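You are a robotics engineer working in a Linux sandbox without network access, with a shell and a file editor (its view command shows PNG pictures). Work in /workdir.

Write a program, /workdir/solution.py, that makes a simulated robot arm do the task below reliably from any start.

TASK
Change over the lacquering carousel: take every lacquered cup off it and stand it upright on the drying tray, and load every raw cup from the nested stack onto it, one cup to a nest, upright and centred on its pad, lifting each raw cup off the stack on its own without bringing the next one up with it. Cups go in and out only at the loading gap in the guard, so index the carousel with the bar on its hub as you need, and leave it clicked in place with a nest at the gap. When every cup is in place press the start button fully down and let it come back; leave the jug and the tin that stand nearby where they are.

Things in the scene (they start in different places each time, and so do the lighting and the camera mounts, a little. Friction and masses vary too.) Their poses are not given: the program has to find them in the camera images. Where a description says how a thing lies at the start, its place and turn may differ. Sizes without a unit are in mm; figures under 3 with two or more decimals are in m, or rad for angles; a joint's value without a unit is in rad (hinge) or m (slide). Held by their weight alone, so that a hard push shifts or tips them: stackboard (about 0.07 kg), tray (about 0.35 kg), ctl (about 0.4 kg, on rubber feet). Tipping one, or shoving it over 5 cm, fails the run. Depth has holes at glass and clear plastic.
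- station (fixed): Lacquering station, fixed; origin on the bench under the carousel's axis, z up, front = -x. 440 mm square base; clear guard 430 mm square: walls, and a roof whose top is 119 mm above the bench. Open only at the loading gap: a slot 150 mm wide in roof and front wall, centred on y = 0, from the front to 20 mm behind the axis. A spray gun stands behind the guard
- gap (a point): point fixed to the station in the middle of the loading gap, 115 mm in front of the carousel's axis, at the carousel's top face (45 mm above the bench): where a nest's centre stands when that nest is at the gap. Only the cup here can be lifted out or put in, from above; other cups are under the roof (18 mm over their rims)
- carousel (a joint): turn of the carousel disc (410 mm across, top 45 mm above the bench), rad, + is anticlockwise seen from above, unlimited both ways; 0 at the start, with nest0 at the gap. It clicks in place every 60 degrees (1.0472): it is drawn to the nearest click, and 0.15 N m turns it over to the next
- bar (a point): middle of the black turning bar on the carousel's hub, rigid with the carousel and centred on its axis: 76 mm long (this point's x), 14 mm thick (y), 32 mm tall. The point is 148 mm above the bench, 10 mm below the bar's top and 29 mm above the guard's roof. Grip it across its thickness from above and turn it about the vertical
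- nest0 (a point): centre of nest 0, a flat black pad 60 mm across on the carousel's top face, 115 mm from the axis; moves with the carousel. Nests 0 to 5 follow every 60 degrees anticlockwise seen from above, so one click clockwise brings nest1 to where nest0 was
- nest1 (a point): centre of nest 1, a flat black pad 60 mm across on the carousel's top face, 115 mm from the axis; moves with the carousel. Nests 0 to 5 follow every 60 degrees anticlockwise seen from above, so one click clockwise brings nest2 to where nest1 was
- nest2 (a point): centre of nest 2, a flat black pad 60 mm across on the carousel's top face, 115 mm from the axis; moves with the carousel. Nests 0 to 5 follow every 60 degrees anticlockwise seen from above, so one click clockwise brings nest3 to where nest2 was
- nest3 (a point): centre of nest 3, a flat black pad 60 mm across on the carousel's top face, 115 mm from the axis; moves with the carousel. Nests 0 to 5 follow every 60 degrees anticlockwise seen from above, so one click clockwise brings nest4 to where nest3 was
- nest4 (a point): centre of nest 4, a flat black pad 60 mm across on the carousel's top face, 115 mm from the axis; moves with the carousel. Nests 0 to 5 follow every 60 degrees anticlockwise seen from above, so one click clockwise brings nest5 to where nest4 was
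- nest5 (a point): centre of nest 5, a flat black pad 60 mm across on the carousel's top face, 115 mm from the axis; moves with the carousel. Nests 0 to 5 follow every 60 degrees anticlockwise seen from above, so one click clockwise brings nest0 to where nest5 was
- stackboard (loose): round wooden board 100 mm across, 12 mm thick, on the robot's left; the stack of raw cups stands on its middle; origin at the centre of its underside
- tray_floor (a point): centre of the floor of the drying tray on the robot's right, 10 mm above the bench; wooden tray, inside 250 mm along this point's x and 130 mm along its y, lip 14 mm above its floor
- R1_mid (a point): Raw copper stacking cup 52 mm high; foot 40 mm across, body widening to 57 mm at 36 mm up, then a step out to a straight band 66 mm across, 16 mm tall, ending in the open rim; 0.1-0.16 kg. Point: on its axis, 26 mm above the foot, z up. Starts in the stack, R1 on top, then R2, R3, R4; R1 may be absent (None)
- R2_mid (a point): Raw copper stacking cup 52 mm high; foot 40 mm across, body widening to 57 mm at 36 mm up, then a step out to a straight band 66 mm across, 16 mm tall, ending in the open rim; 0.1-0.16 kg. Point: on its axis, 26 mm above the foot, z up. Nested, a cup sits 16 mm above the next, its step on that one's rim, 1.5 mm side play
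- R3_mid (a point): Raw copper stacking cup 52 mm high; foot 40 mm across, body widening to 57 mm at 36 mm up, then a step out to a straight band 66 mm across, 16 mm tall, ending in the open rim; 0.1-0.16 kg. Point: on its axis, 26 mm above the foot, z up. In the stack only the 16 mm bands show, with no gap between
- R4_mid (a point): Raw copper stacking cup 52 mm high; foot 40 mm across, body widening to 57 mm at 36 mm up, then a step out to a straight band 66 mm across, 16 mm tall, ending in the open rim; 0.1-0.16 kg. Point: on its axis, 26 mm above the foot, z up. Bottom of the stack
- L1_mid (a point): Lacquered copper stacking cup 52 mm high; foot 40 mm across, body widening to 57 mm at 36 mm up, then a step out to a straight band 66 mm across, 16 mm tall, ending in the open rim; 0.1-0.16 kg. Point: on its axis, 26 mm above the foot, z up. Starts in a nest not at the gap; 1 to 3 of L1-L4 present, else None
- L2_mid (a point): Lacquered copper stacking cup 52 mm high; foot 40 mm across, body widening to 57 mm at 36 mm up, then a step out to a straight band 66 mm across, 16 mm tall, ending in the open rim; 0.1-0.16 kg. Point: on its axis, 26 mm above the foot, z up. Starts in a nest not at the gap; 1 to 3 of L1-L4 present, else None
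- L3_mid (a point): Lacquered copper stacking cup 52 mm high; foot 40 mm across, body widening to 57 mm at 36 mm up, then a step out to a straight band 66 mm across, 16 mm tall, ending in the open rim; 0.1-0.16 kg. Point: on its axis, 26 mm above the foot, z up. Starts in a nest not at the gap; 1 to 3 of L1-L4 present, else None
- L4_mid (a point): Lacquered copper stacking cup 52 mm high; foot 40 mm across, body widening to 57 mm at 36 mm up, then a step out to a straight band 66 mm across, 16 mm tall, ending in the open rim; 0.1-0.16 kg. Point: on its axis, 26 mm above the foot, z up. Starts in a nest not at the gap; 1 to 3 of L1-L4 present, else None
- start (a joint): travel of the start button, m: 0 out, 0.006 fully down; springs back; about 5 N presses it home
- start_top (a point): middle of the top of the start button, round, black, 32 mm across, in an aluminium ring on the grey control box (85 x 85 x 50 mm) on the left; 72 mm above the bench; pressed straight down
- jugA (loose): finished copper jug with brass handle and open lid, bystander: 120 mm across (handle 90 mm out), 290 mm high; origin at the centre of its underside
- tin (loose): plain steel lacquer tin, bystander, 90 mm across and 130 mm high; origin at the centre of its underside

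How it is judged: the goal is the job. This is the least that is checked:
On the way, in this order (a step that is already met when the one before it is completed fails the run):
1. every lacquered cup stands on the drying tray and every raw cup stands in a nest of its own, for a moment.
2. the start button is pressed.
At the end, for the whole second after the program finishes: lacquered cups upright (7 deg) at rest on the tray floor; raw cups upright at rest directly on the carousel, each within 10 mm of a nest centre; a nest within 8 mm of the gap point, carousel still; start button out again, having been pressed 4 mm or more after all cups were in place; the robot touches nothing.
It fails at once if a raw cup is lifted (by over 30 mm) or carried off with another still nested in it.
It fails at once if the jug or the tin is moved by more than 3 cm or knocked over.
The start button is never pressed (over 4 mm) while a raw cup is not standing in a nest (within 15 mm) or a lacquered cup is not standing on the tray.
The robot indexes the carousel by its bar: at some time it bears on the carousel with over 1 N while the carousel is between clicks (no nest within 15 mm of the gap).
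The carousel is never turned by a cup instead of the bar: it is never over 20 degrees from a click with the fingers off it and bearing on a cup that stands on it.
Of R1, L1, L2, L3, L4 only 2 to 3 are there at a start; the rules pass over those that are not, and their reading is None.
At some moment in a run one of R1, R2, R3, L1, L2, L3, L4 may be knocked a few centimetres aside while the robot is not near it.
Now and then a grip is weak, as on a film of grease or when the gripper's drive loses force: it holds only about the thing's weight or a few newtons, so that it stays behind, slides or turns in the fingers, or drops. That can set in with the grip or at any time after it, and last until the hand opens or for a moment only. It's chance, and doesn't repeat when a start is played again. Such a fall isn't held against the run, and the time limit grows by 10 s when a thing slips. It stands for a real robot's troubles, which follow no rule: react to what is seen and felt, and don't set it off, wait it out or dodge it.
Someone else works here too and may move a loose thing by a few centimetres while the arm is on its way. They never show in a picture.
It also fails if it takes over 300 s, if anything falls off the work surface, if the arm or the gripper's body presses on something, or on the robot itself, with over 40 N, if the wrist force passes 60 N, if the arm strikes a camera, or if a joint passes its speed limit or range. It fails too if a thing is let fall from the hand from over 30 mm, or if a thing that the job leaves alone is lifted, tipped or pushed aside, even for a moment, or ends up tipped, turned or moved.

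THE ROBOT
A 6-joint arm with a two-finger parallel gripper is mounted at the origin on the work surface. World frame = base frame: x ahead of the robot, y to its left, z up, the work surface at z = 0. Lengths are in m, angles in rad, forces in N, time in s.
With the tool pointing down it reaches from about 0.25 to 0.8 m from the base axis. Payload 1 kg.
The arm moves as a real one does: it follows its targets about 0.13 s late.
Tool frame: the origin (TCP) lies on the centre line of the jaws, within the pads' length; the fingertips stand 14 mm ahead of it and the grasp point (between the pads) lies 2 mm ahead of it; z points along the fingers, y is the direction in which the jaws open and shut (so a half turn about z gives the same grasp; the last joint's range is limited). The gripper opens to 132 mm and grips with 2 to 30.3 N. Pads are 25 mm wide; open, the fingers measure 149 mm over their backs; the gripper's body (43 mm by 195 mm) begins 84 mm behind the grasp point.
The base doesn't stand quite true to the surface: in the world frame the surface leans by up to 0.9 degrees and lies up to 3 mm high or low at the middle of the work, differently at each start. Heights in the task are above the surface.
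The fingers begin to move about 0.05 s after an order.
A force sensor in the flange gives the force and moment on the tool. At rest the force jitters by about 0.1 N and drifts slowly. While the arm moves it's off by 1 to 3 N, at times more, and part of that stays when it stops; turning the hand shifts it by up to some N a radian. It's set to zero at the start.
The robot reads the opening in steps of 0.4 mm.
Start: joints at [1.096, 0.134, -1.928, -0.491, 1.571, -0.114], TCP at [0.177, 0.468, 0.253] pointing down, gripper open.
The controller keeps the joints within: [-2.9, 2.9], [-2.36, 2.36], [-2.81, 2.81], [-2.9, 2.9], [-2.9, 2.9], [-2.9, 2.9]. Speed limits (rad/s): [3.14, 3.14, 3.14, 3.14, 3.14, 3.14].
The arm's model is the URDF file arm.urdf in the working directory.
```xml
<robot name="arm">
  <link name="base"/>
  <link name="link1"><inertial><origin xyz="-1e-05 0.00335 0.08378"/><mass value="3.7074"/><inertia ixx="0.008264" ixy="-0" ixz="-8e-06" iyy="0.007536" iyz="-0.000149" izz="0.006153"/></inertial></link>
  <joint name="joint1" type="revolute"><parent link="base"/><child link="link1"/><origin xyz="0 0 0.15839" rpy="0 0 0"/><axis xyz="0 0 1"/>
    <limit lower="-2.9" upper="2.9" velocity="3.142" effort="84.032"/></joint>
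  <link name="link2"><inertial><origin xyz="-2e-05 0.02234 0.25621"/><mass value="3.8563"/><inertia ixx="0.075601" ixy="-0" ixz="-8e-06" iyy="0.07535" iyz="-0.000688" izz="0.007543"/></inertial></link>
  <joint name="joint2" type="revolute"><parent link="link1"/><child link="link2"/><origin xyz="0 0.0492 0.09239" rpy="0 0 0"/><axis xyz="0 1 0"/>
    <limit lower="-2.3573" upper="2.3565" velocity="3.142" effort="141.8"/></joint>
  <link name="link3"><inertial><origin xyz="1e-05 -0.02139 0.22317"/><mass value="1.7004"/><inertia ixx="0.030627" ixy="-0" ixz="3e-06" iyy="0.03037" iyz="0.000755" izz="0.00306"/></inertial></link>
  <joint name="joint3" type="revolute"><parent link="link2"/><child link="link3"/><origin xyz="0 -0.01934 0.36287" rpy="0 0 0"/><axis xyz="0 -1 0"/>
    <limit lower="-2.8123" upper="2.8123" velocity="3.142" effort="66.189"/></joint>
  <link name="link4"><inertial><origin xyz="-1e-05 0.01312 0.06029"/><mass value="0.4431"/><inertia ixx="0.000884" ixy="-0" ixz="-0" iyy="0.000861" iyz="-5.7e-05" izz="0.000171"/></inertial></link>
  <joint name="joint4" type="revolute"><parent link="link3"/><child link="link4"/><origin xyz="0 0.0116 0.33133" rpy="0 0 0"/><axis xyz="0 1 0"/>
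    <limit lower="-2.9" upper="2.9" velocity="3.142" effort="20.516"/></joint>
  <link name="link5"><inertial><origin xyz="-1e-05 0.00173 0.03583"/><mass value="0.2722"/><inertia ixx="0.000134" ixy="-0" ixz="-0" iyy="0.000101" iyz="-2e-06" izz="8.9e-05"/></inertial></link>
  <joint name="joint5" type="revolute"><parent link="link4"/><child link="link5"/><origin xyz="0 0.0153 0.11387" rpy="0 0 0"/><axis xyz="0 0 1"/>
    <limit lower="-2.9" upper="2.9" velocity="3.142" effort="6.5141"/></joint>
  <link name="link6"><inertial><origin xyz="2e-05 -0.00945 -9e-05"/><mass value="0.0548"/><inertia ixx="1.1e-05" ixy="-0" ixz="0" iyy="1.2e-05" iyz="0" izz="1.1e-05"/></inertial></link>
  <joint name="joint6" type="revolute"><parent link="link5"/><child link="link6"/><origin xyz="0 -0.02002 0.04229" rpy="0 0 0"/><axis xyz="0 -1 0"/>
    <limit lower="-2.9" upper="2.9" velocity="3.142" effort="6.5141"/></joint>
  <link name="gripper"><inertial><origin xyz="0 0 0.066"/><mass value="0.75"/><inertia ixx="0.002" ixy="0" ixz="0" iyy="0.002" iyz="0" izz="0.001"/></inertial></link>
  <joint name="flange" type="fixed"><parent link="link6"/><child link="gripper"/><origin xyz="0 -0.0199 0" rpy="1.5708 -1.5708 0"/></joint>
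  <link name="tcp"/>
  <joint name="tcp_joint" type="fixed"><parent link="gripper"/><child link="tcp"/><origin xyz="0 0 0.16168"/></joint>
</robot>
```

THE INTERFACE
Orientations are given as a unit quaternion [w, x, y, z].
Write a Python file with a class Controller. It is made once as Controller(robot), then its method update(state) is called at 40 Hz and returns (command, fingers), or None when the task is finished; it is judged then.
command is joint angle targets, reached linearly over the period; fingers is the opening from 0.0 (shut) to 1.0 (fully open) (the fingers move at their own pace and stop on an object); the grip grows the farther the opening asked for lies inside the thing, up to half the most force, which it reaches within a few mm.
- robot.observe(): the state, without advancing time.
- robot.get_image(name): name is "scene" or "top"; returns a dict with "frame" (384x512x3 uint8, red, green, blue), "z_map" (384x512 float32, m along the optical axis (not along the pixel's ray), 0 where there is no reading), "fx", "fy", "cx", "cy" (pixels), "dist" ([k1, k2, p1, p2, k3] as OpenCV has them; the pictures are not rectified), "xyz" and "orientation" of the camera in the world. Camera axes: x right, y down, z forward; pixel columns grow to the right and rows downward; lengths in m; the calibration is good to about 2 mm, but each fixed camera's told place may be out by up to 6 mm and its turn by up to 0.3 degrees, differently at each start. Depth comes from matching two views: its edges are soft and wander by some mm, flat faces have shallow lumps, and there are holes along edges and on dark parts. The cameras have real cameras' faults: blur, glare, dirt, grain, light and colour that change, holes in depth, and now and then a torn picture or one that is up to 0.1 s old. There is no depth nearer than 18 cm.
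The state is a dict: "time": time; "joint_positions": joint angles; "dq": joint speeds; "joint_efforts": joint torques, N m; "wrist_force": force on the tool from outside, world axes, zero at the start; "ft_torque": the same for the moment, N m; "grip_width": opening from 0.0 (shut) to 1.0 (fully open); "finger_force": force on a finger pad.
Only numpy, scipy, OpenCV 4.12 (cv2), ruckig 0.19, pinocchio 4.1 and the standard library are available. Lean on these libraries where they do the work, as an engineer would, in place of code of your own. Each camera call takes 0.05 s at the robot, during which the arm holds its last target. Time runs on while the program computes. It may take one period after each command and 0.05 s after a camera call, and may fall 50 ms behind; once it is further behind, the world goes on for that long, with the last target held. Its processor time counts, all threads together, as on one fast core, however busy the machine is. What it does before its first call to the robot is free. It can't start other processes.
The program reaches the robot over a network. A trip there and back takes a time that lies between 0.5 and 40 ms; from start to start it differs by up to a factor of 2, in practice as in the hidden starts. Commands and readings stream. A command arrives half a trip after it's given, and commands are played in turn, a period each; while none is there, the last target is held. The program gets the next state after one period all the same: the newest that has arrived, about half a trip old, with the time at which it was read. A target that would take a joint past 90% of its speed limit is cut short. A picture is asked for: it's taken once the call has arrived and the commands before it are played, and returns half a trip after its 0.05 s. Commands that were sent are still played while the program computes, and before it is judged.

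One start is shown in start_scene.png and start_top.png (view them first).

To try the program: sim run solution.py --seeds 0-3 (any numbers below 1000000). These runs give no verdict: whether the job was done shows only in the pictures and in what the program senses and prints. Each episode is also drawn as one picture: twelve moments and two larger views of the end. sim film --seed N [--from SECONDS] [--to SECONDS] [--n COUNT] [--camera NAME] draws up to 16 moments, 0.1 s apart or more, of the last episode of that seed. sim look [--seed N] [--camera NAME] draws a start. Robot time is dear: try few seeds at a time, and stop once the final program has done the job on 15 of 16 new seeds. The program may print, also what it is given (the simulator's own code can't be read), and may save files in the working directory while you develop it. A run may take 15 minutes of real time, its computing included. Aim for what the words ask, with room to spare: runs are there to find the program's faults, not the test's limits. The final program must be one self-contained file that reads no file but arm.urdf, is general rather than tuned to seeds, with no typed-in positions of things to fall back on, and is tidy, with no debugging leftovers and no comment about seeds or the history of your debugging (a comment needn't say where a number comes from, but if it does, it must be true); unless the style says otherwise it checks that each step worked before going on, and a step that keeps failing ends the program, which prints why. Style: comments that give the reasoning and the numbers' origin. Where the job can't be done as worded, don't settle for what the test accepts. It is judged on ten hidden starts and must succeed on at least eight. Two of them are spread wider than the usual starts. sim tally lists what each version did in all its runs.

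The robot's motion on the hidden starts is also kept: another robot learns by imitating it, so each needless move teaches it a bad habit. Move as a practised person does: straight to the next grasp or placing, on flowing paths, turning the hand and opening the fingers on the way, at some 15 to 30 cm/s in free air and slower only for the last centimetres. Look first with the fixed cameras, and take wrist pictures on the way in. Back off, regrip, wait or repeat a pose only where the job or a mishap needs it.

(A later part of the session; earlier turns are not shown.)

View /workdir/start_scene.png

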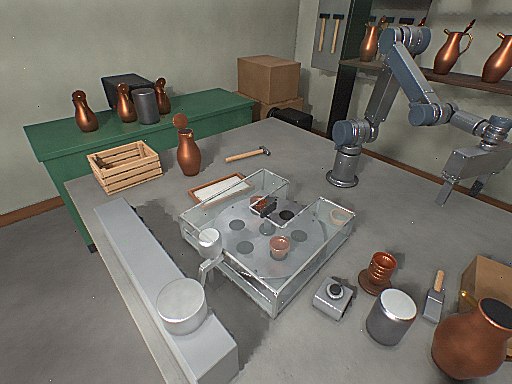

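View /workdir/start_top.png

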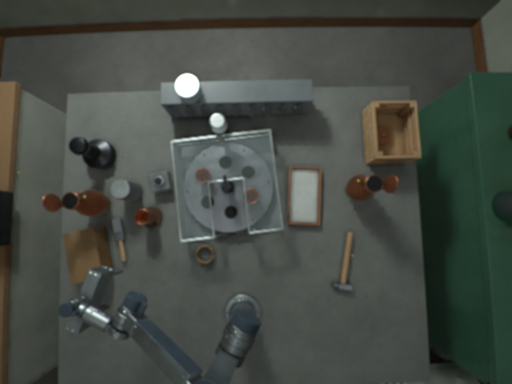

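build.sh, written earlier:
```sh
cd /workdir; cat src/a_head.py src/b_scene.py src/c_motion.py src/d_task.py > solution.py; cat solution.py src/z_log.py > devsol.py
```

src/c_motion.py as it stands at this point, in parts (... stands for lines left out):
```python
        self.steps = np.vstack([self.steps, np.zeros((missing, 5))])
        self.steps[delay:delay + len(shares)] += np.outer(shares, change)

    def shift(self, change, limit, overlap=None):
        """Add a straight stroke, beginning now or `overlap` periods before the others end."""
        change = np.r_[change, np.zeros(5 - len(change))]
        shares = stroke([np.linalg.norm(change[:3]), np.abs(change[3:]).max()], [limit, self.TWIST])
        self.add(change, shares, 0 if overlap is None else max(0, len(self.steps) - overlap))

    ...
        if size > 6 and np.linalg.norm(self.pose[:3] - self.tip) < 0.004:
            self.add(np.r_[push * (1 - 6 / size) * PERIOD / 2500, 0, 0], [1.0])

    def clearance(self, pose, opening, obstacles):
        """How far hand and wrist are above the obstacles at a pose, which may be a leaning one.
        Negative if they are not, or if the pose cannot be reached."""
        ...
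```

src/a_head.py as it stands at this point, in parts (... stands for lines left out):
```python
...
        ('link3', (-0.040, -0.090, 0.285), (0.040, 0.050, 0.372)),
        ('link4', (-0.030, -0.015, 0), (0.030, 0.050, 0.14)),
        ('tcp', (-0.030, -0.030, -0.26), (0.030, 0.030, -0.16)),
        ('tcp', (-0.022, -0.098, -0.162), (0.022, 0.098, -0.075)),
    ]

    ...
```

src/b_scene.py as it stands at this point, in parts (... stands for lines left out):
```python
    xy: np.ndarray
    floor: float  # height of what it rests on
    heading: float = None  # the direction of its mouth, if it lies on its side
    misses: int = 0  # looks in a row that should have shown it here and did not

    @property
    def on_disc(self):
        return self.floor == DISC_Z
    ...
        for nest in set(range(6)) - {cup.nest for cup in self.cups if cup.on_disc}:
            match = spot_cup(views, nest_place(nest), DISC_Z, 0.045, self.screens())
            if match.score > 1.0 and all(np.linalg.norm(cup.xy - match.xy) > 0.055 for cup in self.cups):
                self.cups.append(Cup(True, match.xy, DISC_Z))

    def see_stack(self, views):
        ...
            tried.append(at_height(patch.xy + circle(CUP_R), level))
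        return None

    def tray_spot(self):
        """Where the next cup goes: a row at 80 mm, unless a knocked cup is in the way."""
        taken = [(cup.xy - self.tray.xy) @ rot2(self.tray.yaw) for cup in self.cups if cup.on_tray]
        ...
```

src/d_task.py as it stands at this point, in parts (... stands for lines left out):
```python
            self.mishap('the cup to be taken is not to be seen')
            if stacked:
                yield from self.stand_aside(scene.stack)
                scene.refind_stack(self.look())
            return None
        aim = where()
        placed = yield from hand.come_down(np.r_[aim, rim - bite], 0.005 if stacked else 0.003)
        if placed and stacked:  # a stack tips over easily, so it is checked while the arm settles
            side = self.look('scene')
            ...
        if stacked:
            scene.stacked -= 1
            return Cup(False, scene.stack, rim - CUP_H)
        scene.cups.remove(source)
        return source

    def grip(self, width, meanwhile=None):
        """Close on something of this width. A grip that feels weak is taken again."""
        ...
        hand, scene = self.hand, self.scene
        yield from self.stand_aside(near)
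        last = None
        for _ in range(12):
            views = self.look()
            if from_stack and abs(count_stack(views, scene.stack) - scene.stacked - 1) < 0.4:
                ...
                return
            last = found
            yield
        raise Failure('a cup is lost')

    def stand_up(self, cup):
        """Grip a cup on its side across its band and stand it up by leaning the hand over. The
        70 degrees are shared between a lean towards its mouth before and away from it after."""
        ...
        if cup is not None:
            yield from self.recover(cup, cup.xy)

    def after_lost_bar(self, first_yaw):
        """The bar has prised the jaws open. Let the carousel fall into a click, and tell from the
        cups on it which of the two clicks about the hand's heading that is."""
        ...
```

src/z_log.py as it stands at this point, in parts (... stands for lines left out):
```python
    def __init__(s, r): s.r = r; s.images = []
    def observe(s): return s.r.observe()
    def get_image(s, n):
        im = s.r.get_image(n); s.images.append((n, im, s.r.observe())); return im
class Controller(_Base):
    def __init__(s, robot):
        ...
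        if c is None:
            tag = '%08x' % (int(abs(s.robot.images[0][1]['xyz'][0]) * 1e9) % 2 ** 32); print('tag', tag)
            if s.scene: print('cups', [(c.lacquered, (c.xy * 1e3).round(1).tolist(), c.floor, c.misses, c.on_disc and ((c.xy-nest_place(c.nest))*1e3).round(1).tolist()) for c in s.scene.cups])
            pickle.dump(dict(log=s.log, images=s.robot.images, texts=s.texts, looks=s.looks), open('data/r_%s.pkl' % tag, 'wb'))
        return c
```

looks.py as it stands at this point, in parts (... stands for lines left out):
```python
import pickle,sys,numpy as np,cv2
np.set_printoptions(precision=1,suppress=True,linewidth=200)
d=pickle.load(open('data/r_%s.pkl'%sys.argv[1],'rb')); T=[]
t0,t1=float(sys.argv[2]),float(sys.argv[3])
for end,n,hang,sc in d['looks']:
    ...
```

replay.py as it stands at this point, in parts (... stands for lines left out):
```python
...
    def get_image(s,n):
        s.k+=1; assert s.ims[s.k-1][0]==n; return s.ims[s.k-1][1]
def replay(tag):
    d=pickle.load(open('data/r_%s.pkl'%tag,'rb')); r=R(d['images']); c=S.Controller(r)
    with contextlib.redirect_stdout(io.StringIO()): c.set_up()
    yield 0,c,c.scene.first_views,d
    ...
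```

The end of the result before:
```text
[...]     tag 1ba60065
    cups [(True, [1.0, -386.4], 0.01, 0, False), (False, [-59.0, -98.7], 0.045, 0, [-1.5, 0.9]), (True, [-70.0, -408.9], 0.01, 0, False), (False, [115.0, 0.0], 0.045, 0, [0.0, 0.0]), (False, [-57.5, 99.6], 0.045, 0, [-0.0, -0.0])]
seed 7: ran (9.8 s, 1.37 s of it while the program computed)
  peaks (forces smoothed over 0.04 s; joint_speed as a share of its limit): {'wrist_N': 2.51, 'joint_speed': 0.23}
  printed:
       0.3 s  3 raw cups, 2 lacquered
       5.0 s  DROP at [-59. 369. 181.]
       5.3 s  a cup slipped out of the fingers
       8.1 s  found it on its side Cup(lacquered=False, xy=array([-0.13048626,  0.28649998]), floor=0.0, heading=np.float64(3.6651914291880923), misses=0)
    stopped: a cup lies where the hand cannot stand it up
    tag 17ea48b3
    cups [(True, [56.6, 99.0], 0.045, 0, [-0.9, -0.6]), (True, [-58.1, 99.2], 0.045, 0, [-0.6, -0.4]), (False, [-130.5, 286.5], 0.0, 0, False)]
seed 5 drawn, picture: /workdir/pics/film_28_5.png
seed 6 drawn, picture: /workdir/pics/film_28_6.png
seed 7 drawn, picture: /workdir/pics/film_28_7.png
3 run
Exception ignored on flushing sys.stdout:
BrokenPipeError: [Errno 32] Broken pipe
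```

```bash
cd /workdir; wc -l src/* solution.py; ls -la data/r_*; sim film --seed 6 --from 57 --to 72 --n 16 --camera scene; python3 looks.py 193eb29d 5 9; cp pics/l.png pics/l5.png; python3 looks.py 17ea48b3 6 9; python3 -c "
import cv2,numpy as np
cv2.imwrite('pics/l.png',np.vstack([cv2.imread('pics/l5.png'),cv2.imread('pics/l.png')]))"
```

View /workdir/pics/l.png

View /workdir/pics/film_28_6.png

```text
   584 src/a_head.py
   310 src/b_scene.py
   234 src/c_motion.py
   493 src/d_task.py
    14 src/z_drop.py
    32 src/z_log.py
  1621 solution.py
  3288 total
-rw-r--r-- 1 agent agent 19511754 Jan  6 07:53 data/r_17ea48b3.pkl
-rw-r--r-- 1 agent agent 36990557 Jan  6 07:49 data/r_18f58c67.pkl
-rw-r--r-- 1 agent agent 41374530 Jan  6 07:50 data/r_191c9ea2.pkl
-rw-r--r-- 1 agent agent 19494338 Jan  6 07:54 data/r_193eb29d.pkl
-rw-r--r-- 1 agent agent 35631746 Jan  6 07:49 data/r_195cf698.pkl
-rw-r--r-- 1 agent agent 45782881 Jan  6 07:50 data/r_1992124e.pkl
-rw-r--r-- 1 agent agent 36953058 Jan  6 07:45 data/r_19b18e73.pkl
-rw-r--r-- 1 agent agent 67108864 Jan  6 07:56 data/r_1ba60065.pkl
picture: /workdir/pics/part_0_6.png
5.1 ['scene'] before: 3 [-239.5  399. ] ['L[-57.1  98.8]']
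6.9 ['top', 'scene'] before: 3 [-239.5  399. ] ['L[-57.1  98.8]']
7.3 ['top', 'scene'] before: 3 [-240.2  399.5] ['L[-57.1  98.8]']
7.8 ['top', 'scene'] before: 2 [-52.4 423.2] ['L[56.6 99. ]', 'L[-58.1  99.2]']
8.2 ['top', 'scene'] before: 2 [-51.8 422.9] ['L[56.6 99. ]', 'L[-58.1  99.2]']
```

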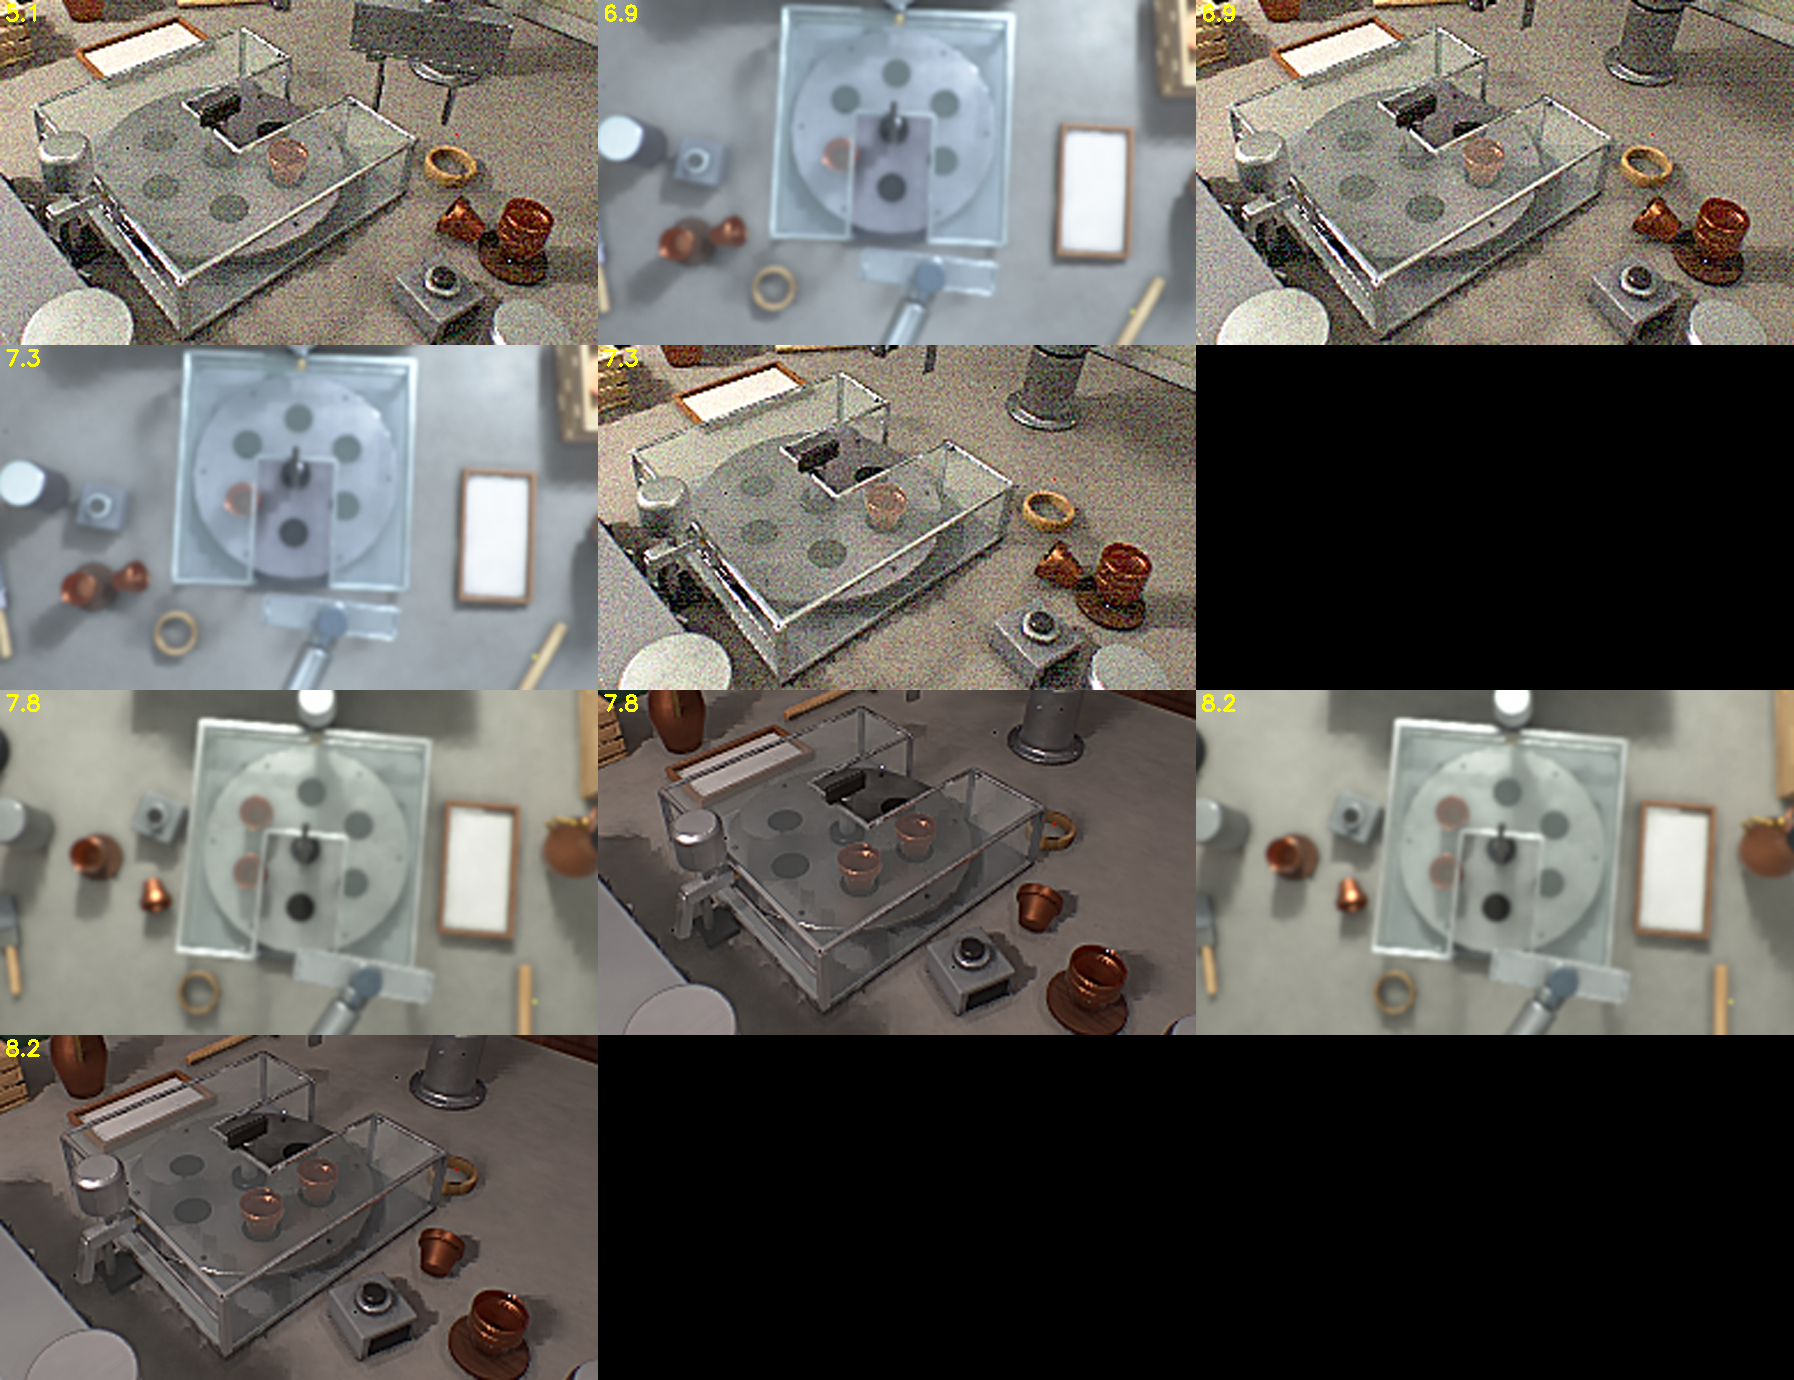

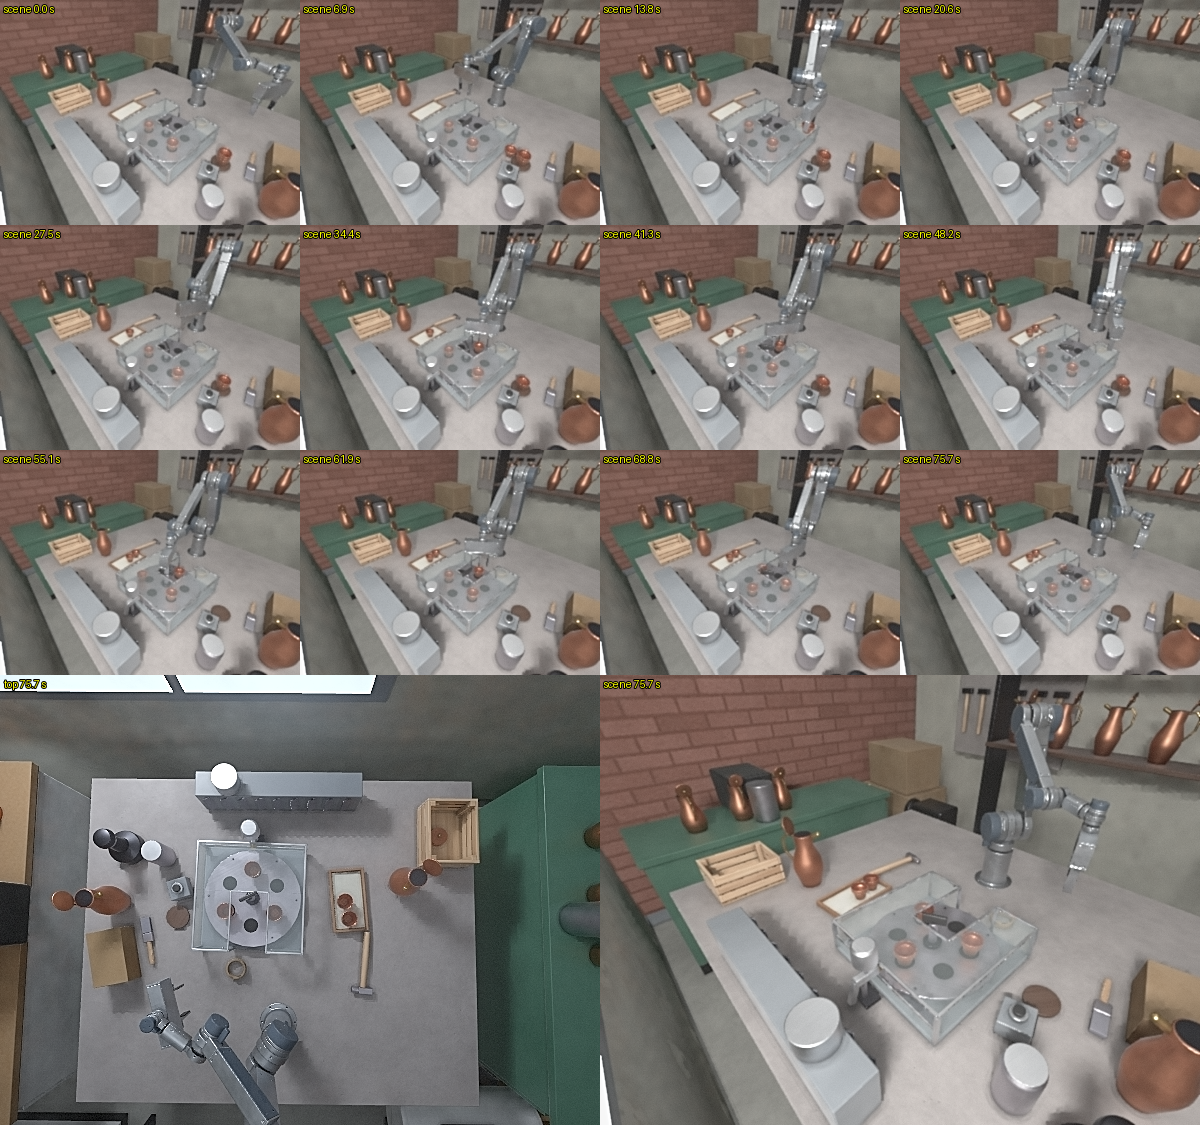

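```bash
cd /workdir; cat > ed.py <<'E'
def sub(f,*pairs):
    s=open(f).read()
    for a,b in pairs:
        assert s.count(a)==1,(f,a,s.count(a)); s=s.replace(a,b)
    open(f,'w').write(s)
def span(f,a,b,new):
    s=open(f).read(); i=s.index(a); j=s.index(b,i) if b else len(s); open(f,'w').write(s[:i]+new+s[j:])
E
python3 - <<'E'
from ed import *
span('src/c_motion.py','    def clearance(','    def tick(','''    def rehearse(self, poses, q):
        """The joint angles after going through the poses from q, or None if the arm cannot, or
        would come near the wrist's singular stretch, where joint 5 is 0 or half a turn."""
        for a, b in zip(poses, poses[1:]):
            for share in np.linspace(0, 1, 7)[1:]:
                pose = a + share * (b - a)
                q = self.arm.solve(pose[:3], orientation(*pose[3:]), q)
                if q is None or not 0.6 < q[4] < np.pi - 0.6:
                    return None
        return q

    def clearance(self, q, opening, obstacles):
        """How far the hand, the wrist and the forearm are above the bench and the obstacles."""
        points = []
        for corners in self.arm.hulls(q, opening)[4:]:
            edges = corners[[4, 2, 1]] - corners[0]
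            shares = [np.linspace(0, 1, int(np.linalg.norm(edge) / 0.012) + 2) for edge in edges]
            points.append(corners[0] + np.stack(np.meshgrid(*shares), -1).reshape(-1, 3) @ edges)
        points = np.vstack(points)
        _, nearest = cKDTree(obstacles[:, :2]).query(points[:, :2], 6, distance_upper_bound=0.010)
        return (points[:, 2] - np.r_[obstacles[:, 2], 0][nearest].max(1)).min()

''')
sub('src/c_motion.py',
("def shift(self, change, limit, overlap=None):","def shift(self, change, limit, overlap=None, twist=TWIST):"),
("[limit, self.TWIST])","[limit, twist])"))
sub('src/a_head.py',("(-0.022, -0.098, -0.162), (0.022, 0.098, -0.075))","(-0.022, -0.098, -0.162), (0.022, 0.098, -0.082))"))
sub('src/b_scene.py',
("    misses: int = 0  # looks in a row that should have shown it here and did not\n","    misses: int = 0  # looks in a row that should have shown it here and did not\n    felt: bool = True  # whether it has been in the fingers, or only seen\n"),
("Cup(True, match.xy, DISC_Z)","Cup(True, match.xy, DISC_Z, felt=False)"),
('''    def tray_spot(''','''    def bare_spots(self, base, near):
        """Places on the bench, well within reach, with nothing about them; the nearest first."""
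        places = base + grid(np.arange(0.1, 0.65, 0.01), np.arange(-0.6, 0.6, 0.01))
        top = self.first_views[0]
        height = cv2.blur(top.layer('height', places, 0.0).astype(np.float32), (2, 2))
        littered = cv2.dilate((height > 0.008).astype(np.uint8), np.ones((9, 9), np.uint8))
        spots = places[::4, ::4][littered[::4, ::4] == 0]
        reach = np.linalg.norm(spots - base, axis=1)
        room, _ = cKDTree(self.obstacles()[:, :2]).query(spots)
        spots = spots[(reach > 0.30) & (reach < 0.60) & (room > 0.075)]
        return spots[np.argsort(np.linalg.norm(spots - near, axis=1))]

    def tray_spot('''))
span('src/d_task.py','    def stand_up(','    def after_lost_bar','''    def plan_stand_up(self, cup):
        """Two poses, each with the one above it: for gripping a cup on its side across its band,
        and for standing it on a bare spot. The hand has to lean over by 70 degrees between them,
        so it starts by leaning towards the cup's mouth as far as there is room, up to half that."""
        hand, scene = self.hand, self.scene
        obstacles, swing = scene.obstacles(but=cup), np.pi / 2 - LYING_TILT

        def poses(xy, band_z, yaw, pitch, bite):
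            low = np.r_[at_height(xy, band_z) + bite * orientation(yaw, pitch)[:, 2], yaw, pitch]
            return [np.r_[low[:2], self.CLEAR_Z, low[3:]], low]

        def feasible(path, q, least):
            q = hand.rehearse(path, q)
            return q if q is not None and hand.clearance(q, self.OPEN_FOR_CUP, obstacles) > least else None
        nearest = hand.goal[3] + wrap(cup.heading - hand.goal[3], np.pi)
        spots = scene.bare_spots(self.arm.base.translation[:2], cup.xy)[:40:3]
        # Beside the guard, only a shallow bite keeps the gripper's body above the roof.
        for least, bite, lean, yaw in itertools.product((0.008, 0.002), (0.012, 0.005),
                                                        np.radians([35, 22, 10, 0]),
                                                        nearest + np.pi * np.array([0, 1, -1])):
            sign = np.sign(np.cos(yaw - cup.heading))
            take = poses(cup.xy, cup.floor + LYING_BAND_Z, yaw, sign * lean, bite)
            q = feasible([hand.goal, *take], hand.q, least)
            if q is None:
                continue
            for spot, turn in itertools.product(spots, np.radians([0, 45, -45, 90, -90, 135, -135, 180, -180])):
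                put = poses(spot, BAND_MID, yaw + turn, sign * (lean - swing), bite)
                if feasible([take[0], *put], q, 0.015) is not None:
                    return take, put, spot
        raise Failure('a cup lies where the hand cannot take it')

    def stand_up(self, cup):
        hand, scene = self.hand, self.scene
        take, put, spot = self.plan_stand_up(cup)
        hand.opening = self.OPEN_FOR_CUP

        def go(pose, overlap):
            hand.shift(pose - hand.goal, hand.ACROSS, overlap, self.LEANING)

        def rise():
            hand.shift([0, 0, self.CLEAR_Z - hand.goal[2]], hand.UPRIGHT, 0)
        rise()
        go(take[0], 8)
        yield from hand.run(left=6)
        scene.cups.remove(cup)
        standing = False
        try:
            if not (yield from hand.come_down(take[1][:3], 0.002)):
                self.mishap('the fingers are not astride the cup')
            elif (yield from self.grip_cup()):
                hand.hang = BAND_MID
                rise()
                go(put[0], 10)
                yield from hand.run(left=6)
                yield from self.touch_down(put[1][:3])
                standing = True
        except Slipped:
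            self.mishap('a cup slipped out of the fingers')
            hand.brake(16)
            yield from self.let_go(self.OPEN_FOR_CUP)
        rise()
        go(hand.goal * [1, 1, 1, 1, 0], 14)
        yield from hand.run(left=4)
        if standing:
            self.say('cup stood up')
            scene.cups.append(Cup(cup.lacquered, spot, 0.0))
        else:
            yield from self.recover(cup, hand.goal[:2])

''')
sub('src/d_task.py',
("    TRIES = 5","    LEANING = (0.9, 2.5, 12.0)  # slower than a twist, since joints 4 to 6 may turn twice as fast\n    CLEAR_Z = 0.215  # of the fingertips, at which a cup held any way round clears the bar\n    TRIES = 5"),
('''                scene.refind_stack(self.look())
''','''                scene.refind_stack(self.look())
            else:
                source.misses = 2
'''),
('''        raise Failure('a cup is lost')
''','''        if cup.felt or last is not None:
            raise Failure('a cup is lost')
        self.say('there was no cup there after all')
'''),
("        scene.cups.remove(source)\n","        scene.cups.remove(source)\n        source.felt = True\n"),
("for _ in range(12):","for _ in range(10):"))
sub('src/z_log.py',
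("im = s.r.get_image(n); s.images.append((n, im, s.r.observe())); return im","im = s.r.get_image(n); s.images.append((n, im, s.r.observe())); return im"),
("pickle.dump(dict(log=s.log, images=s.robot.images, texts=s.texts, looks=s.looks), open('data/r_%s.pkl' % tag, 'wb'))",
"ims = [(n, dict(im, z_map=(np.clip(im['z_map'], 0, 6) * 1e4).astype(np.uint16)), st) for n, im, st in s.robot.images]\n            pickle.dump(dict(log=s.log, images=ims[:55], texts=s.texts, looks=s.looks), open('data/r_%s.pkl' % tag, 'wb')); pickle.dump(ims[55:115], open('data/x_%s.pkl' % tag, 'wb'))"))
E
rm data/r_1ba60065.pkl
cat > ld.py <<'E'
import pickle,os,numpy as np
def ld(tag):
    d=pickle.load(open('data/r_%s.pkl'%tag,'rb'))
    if os.path.exists('data/x_%s.pkl'%tag): d['images']+=pickle.load(open('data/x_%s.pkl'%tag,'rb'))
    for n,im,st in d['images']:
        if im['z_map'].dtype==np.uint16: im['z_map']=im['z_map'].astype(np.float32)/1e4
    d['looks']=[l for l in d['looks'] if l[0]<=len(d['images'])]
    return d
E
sed -i "s/d=pickle.load(open('data\/r_%s.pkl'%tag,'rb'))/d=ld(tag)/; 1i from ld import ld" replay.py; sed -i "s/d=pickle.load(open('data\/r_%s.pkl'%sys.argv\[1\],'rb'))/d=ld(sys.argv[1])/; 1i from ld import ld" looks.py
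sh build.sh; cat > t5.py <<'E'
from replay import *
import time
for tag in ('193eb29d','17ea48b3'):
    for t,c,v,d in replay(tag): pass
    cup=c.scene.find_stray(v,np.array([-.2,.3]),False); print(cup); c.scene.cups.append(cup)
    c.hand.q=d['log'][-1]['joint_positions']; c.hand.pose=d['log'][-1]['pose']
    t=time.process_time(); r=c.plan_stand_up(cup); print(np.array(r[0])*1e3,np.array(r[1])*1e3,time.process_time()-t)
E
export OMP_NUM_THREADS=1 OPENBLAS_NUM_THREADS=1; python3 t5.py && (cat devsol.py src/z_drop.py; echo "SALT,WHEN,NDROP=0,(0.2,2.2),4") > devdrop.py && sim run devdrop.py --seeds 5-7
```

```text
Cup(lacquered=False, xy=array([-0.2,  0.3]), floor=0.0, heading=np.float64(4.974188368183839), misses=0, felt=True)
[[ -215.1   310.5   215.  -1309.    384. ]
 [ -215.1   310.5    22.6 -1309.    384. ]] [[-330.9  288.   215.  -523.6 -840.3]
 [-330.9  288.    36.  -523.6 -840.3]] 0.042554851999999865
Cup(lacquered=False, xy=array([-0.1,  0.3]), floor=0.0, heading=np.float64(3.6651914291880923), misses=0, felt=True)
[[-130.6  286.5  215.   523.6   -0. ]
 [-130.6  286.5   28.8  523.6   -0. ]] [[-206.7  358.7  215.  2094.4 1224.3]
 [-206.7  358.7   42.3 2094.4 1224.3]] 0.15320725599999996
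seed 5: ran (141.01 s, 12.01 s of it while the program computed)
  peaks (forces smoothed over 0.04 s; joint_speed as a share of its limit): {'wrist_N': 13.9, 'joint_speed': 0.47}; upsets: ['L4 knocked at 61.9 s']
  printed:
       0.3 s  4 raw cups, 1 lacquered
       4.2 s  DROP at [-233.  378.  176.]
       4.6 s  a cup slipped out of the fingers
       7.3 s  found it on its side Cup(lacquered=False, xy=array([-0.21462061,  0.30592252]), floor=0.0, heading=np.float64(4.974188368183839), misses=0, felt=True)
      19.7 s  cup stood up
      20.6 s  the thing under the hand has moved
      25.1 s  raw cup set in a nest
      28.8 s  carousel turned by 1 clicks
      32.1 s  DROP at [-113.  -78.  172.]
      32.5 s  a cup slipped out of the fingers
      36.0 s  found it on its side Cup(lacquered=True, xy=array([-0.08713994, -0.16390713]), floor=0.119, heading=np.float64(5.235987755982989), misses=0, felt=True)
      47.1 s  cup stood up
      48.4 s  the cup to be taken is not to be seen
      48.4 s  a cup is not where it was
      50.8 s  found it standing Cup(lacquered=True, xy=array([-0.3040248 , -0.26804642]), floor=0.0, heading=None, misses=0, felt=True)
      53.1 s  the cup to be taken is not to be seen
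      53.1 s  a cup is not where it was
      55.5 s  found it standing Cup(lacquered=True, xy=array([-0.30405783, -0.26789171]), floor=0.0, heading=None, misses=0, felt=True)
      57.9 s  the cup to be taken is not to be seen
      57.9 s  a cup is not where it was
      60.1 s  found it standing Cup(lacquered=True, xy=array([-0.30405527, -0.26787868]), floor=0.0, heading=None, misses=0, felt=True)
      62.6 s  the cup to be taken is not to be seen
      62.6 s  a cup is not where it was
      65.0 s  found it standing Cup(lacquered=True, xy=array([-0.29143758, -0.29423736]), floor=0.0, heading=None, misses=0, felt=True)
      67.6 s  the cup to be taken is not to be seen
      67.6 s  a cup is not where it was
      70.0 s  found it standing Cup(lacquered=True, xy=array([-0.29159976, -0.29379621]), floor=0.0, heading=None, misses=0, felt=True)
      72.4 s  the cup to be taken is not to be seen
      72.4 s  a cup is not where it was
      74.7 s  found it standing Cup(lacquered=True, xy=array([-0.29149117, -0.29386015]), floor=0.0, heading=None, misses=0, felt=True)
      77.1 s  the cup to be taken is not to be seen
      77.1 s  a cup is not where it was
      79.5 s  found it standing Cup(lacquered=True, xy=array([-0.29151171, -0.29384375]), floor=0.0, heading=None, misses=0, felt=True)
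      81.8 s  the cup to be taken is not to be seen
      81.8 s  a cup is not where it was
      84.1 s  found it standing Cup(lacquered=True, xy=array([-0.29154593, -0.29379037]), floor=0.0, heading=None, misses=0, felt=True)
      86.6 s  the cup to be taken is not to be seen
      86.6 s  a cup is not where it was
      89.0 s  found it standing Cup(lacquered=True, xy=array([-0.29153743, -0.29392752]), floor=0.0, heading=None, misses=0, felt=True)
      91.5 s  the cup to be taken is not to be seen
      91.5 s  a cup is not where it was
      93.9 s  found it standing Cup(lacquered=True, xy=array([-0.29156614, -0.29374311]), floor=0.0, heading=None, misses=0, felt=True)
      96.3 s  the cup to be taken is not to be seen
      96.3 s  a cup is not where it was
      98.7 s  found it standing Cup(lacquered=True, xy=array([-0.29163794, -0.29392197]), floor=0.0, heading=None, misses=0, felt=True)
     101.0 s  the cup to be taken is not to be seen
     101.0 s  a cup is not where it was
     103.4 s  found it standing Cup(lacquered=True, xy=array([-0.29155323, -0.29387112]), floor=0.0, heading=None, misses=0, felt=True)
     106.0 s  the cup to be taken is not to be seen
     106.0 s  a cup is not where it was
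     108.5 s  found it standing Cup(lacquered=True, xy=array([-0.29169289, -0.29399097]), floor=0.0, heading=None, misses=0, felt=True)
     110.9 s  the cup to be taken is not to be seen
     110.9 s  a cup is not where it was
     113.4 s  found it standing Cup(lacquered=True, xy=array([-0.29141511, -0.29400411]), floor=0.0, heading=None, misses=0, felt=True)
     115.9 s  the cup to be taken is not to be seen
     115.9 s  a cup is not where it was
     118.3 s  found it standing Cup(lacquered=True, xy=array([-0.29149929, -0.29395203]), floor=0.0, heading=None, misses=0, felt=True)
     120.7 s  the cup to be taken is not to be seen
     120.7 s  a cup is not where it was
     123.0 s  found it standing Cup(lacquered=True, xy=array([-0.29149424, -0.29396197]), floor=0.0, heading=None, misses=0, felt=True)
     125.4 s  the cup to be taken is not to be seen
     125.4 s  a cup is not where it was
     127.7 s  found it standing Cup(lacquered=True, xy=array([-0.29164825, -0.29381657]), floor=0.0, heading=None, misses=0, felt=True)
     130.1 s  the cup to be taken is not to be seen
     130.1 s  a cup is not where it was
     132.4 s  found it standing Cup(lacquered=True, xy=array([-0.29158913, -0.29387102]), floor=0.0, heading=None, misses=0, felt=True)
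     134.7 s  the cup to be taken is not to be seen
     134.7 s  a cup is not where it was
     137.0 s  found it standing Cup(lacquered=True, xy=array([-0.29152534, -0.2938356 ]), floor=0.0, heading=None, misses=0, felt=True)
     139.4 s  the cup to be taken is not to be seen
    stopped: the cup to be taken is not to be seen, 20 times
    tag 193eb29d
    cups [(False, [-57.5, -99.6], 0.045, 0, [0.0, 0.0]), (True, [-291.5, -293.8], 0.0, 2, False)]
seed 6: ran (10.28 s, 2.17 s of it while the program computed)
  peaks (forces smoothed over 0.04 s; joint_speed as a share of its limit): {'wrist_N': 2.36, 'joint_speed': 0.23}
  printed:
       0.3 s  3 raw cups, 2 lacquered
       4.6 s  DROP at [-100.  246.  182.]
       5.0 s  a cup slipped out of the fingers
       8.1 s  found it on its side Cup(lacquered=False, xy=array([-0.11893169,  0.26595282]), floor=0.0, heading=np.float64(1.8325957145940461), misses=0, felt=True)
    stopped: a cup lies where the hand cannot take it
    tag 1ba60065
    cups [(True, [58.0, -99.3], 0.045, 0, [0.5, 0.3]), (True, [57.7, 100.1], 0.045, 0, [0.2, 0.5]), (False, [-118.9, 266.0], 0.0, 0, False)]
seed 7: ran (9.78 s, 1.35 s of it while the program computed)
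  peaks (forces smoothed over 0.04 s; joint_speed as a share of its limit): {'wrist_N': 2.14, 'joint_speed': 0.23}
  printed:
       0.3 s  3 raw cups, 2 lacquered
       4.8 s  DROP at [-60. 369. 181.]
       5.1 s  a cup slipped out of the fingers
       8.0 s  found it on its side Cup(lacquered=False, xy=array([-0.0257534 ,  0.35407655]), floor=0.0, heading=np.float64(0.7853981633974483), misses=0, felt=True)
    stopped: a cup lies where the hand cannot take it
    tag 17ea48b3
    cups [(True, [56.6, 99.0], 0.045, 0, [-0.9, -0.6]), (True, [-58.1, 99.2], 0.045, 0, [-0.6, -0.4]), (False, [-25.8, 354.1], 0.0, 0, False)]
seed 5 drawn, picture: /workdir/pics/film_31_5.png
seed 6 drawn, picture: /workdir/pics/film_31_6.png
seed 7 drawn, picture: /workdir/pics/film_31_7.png
3 run
```

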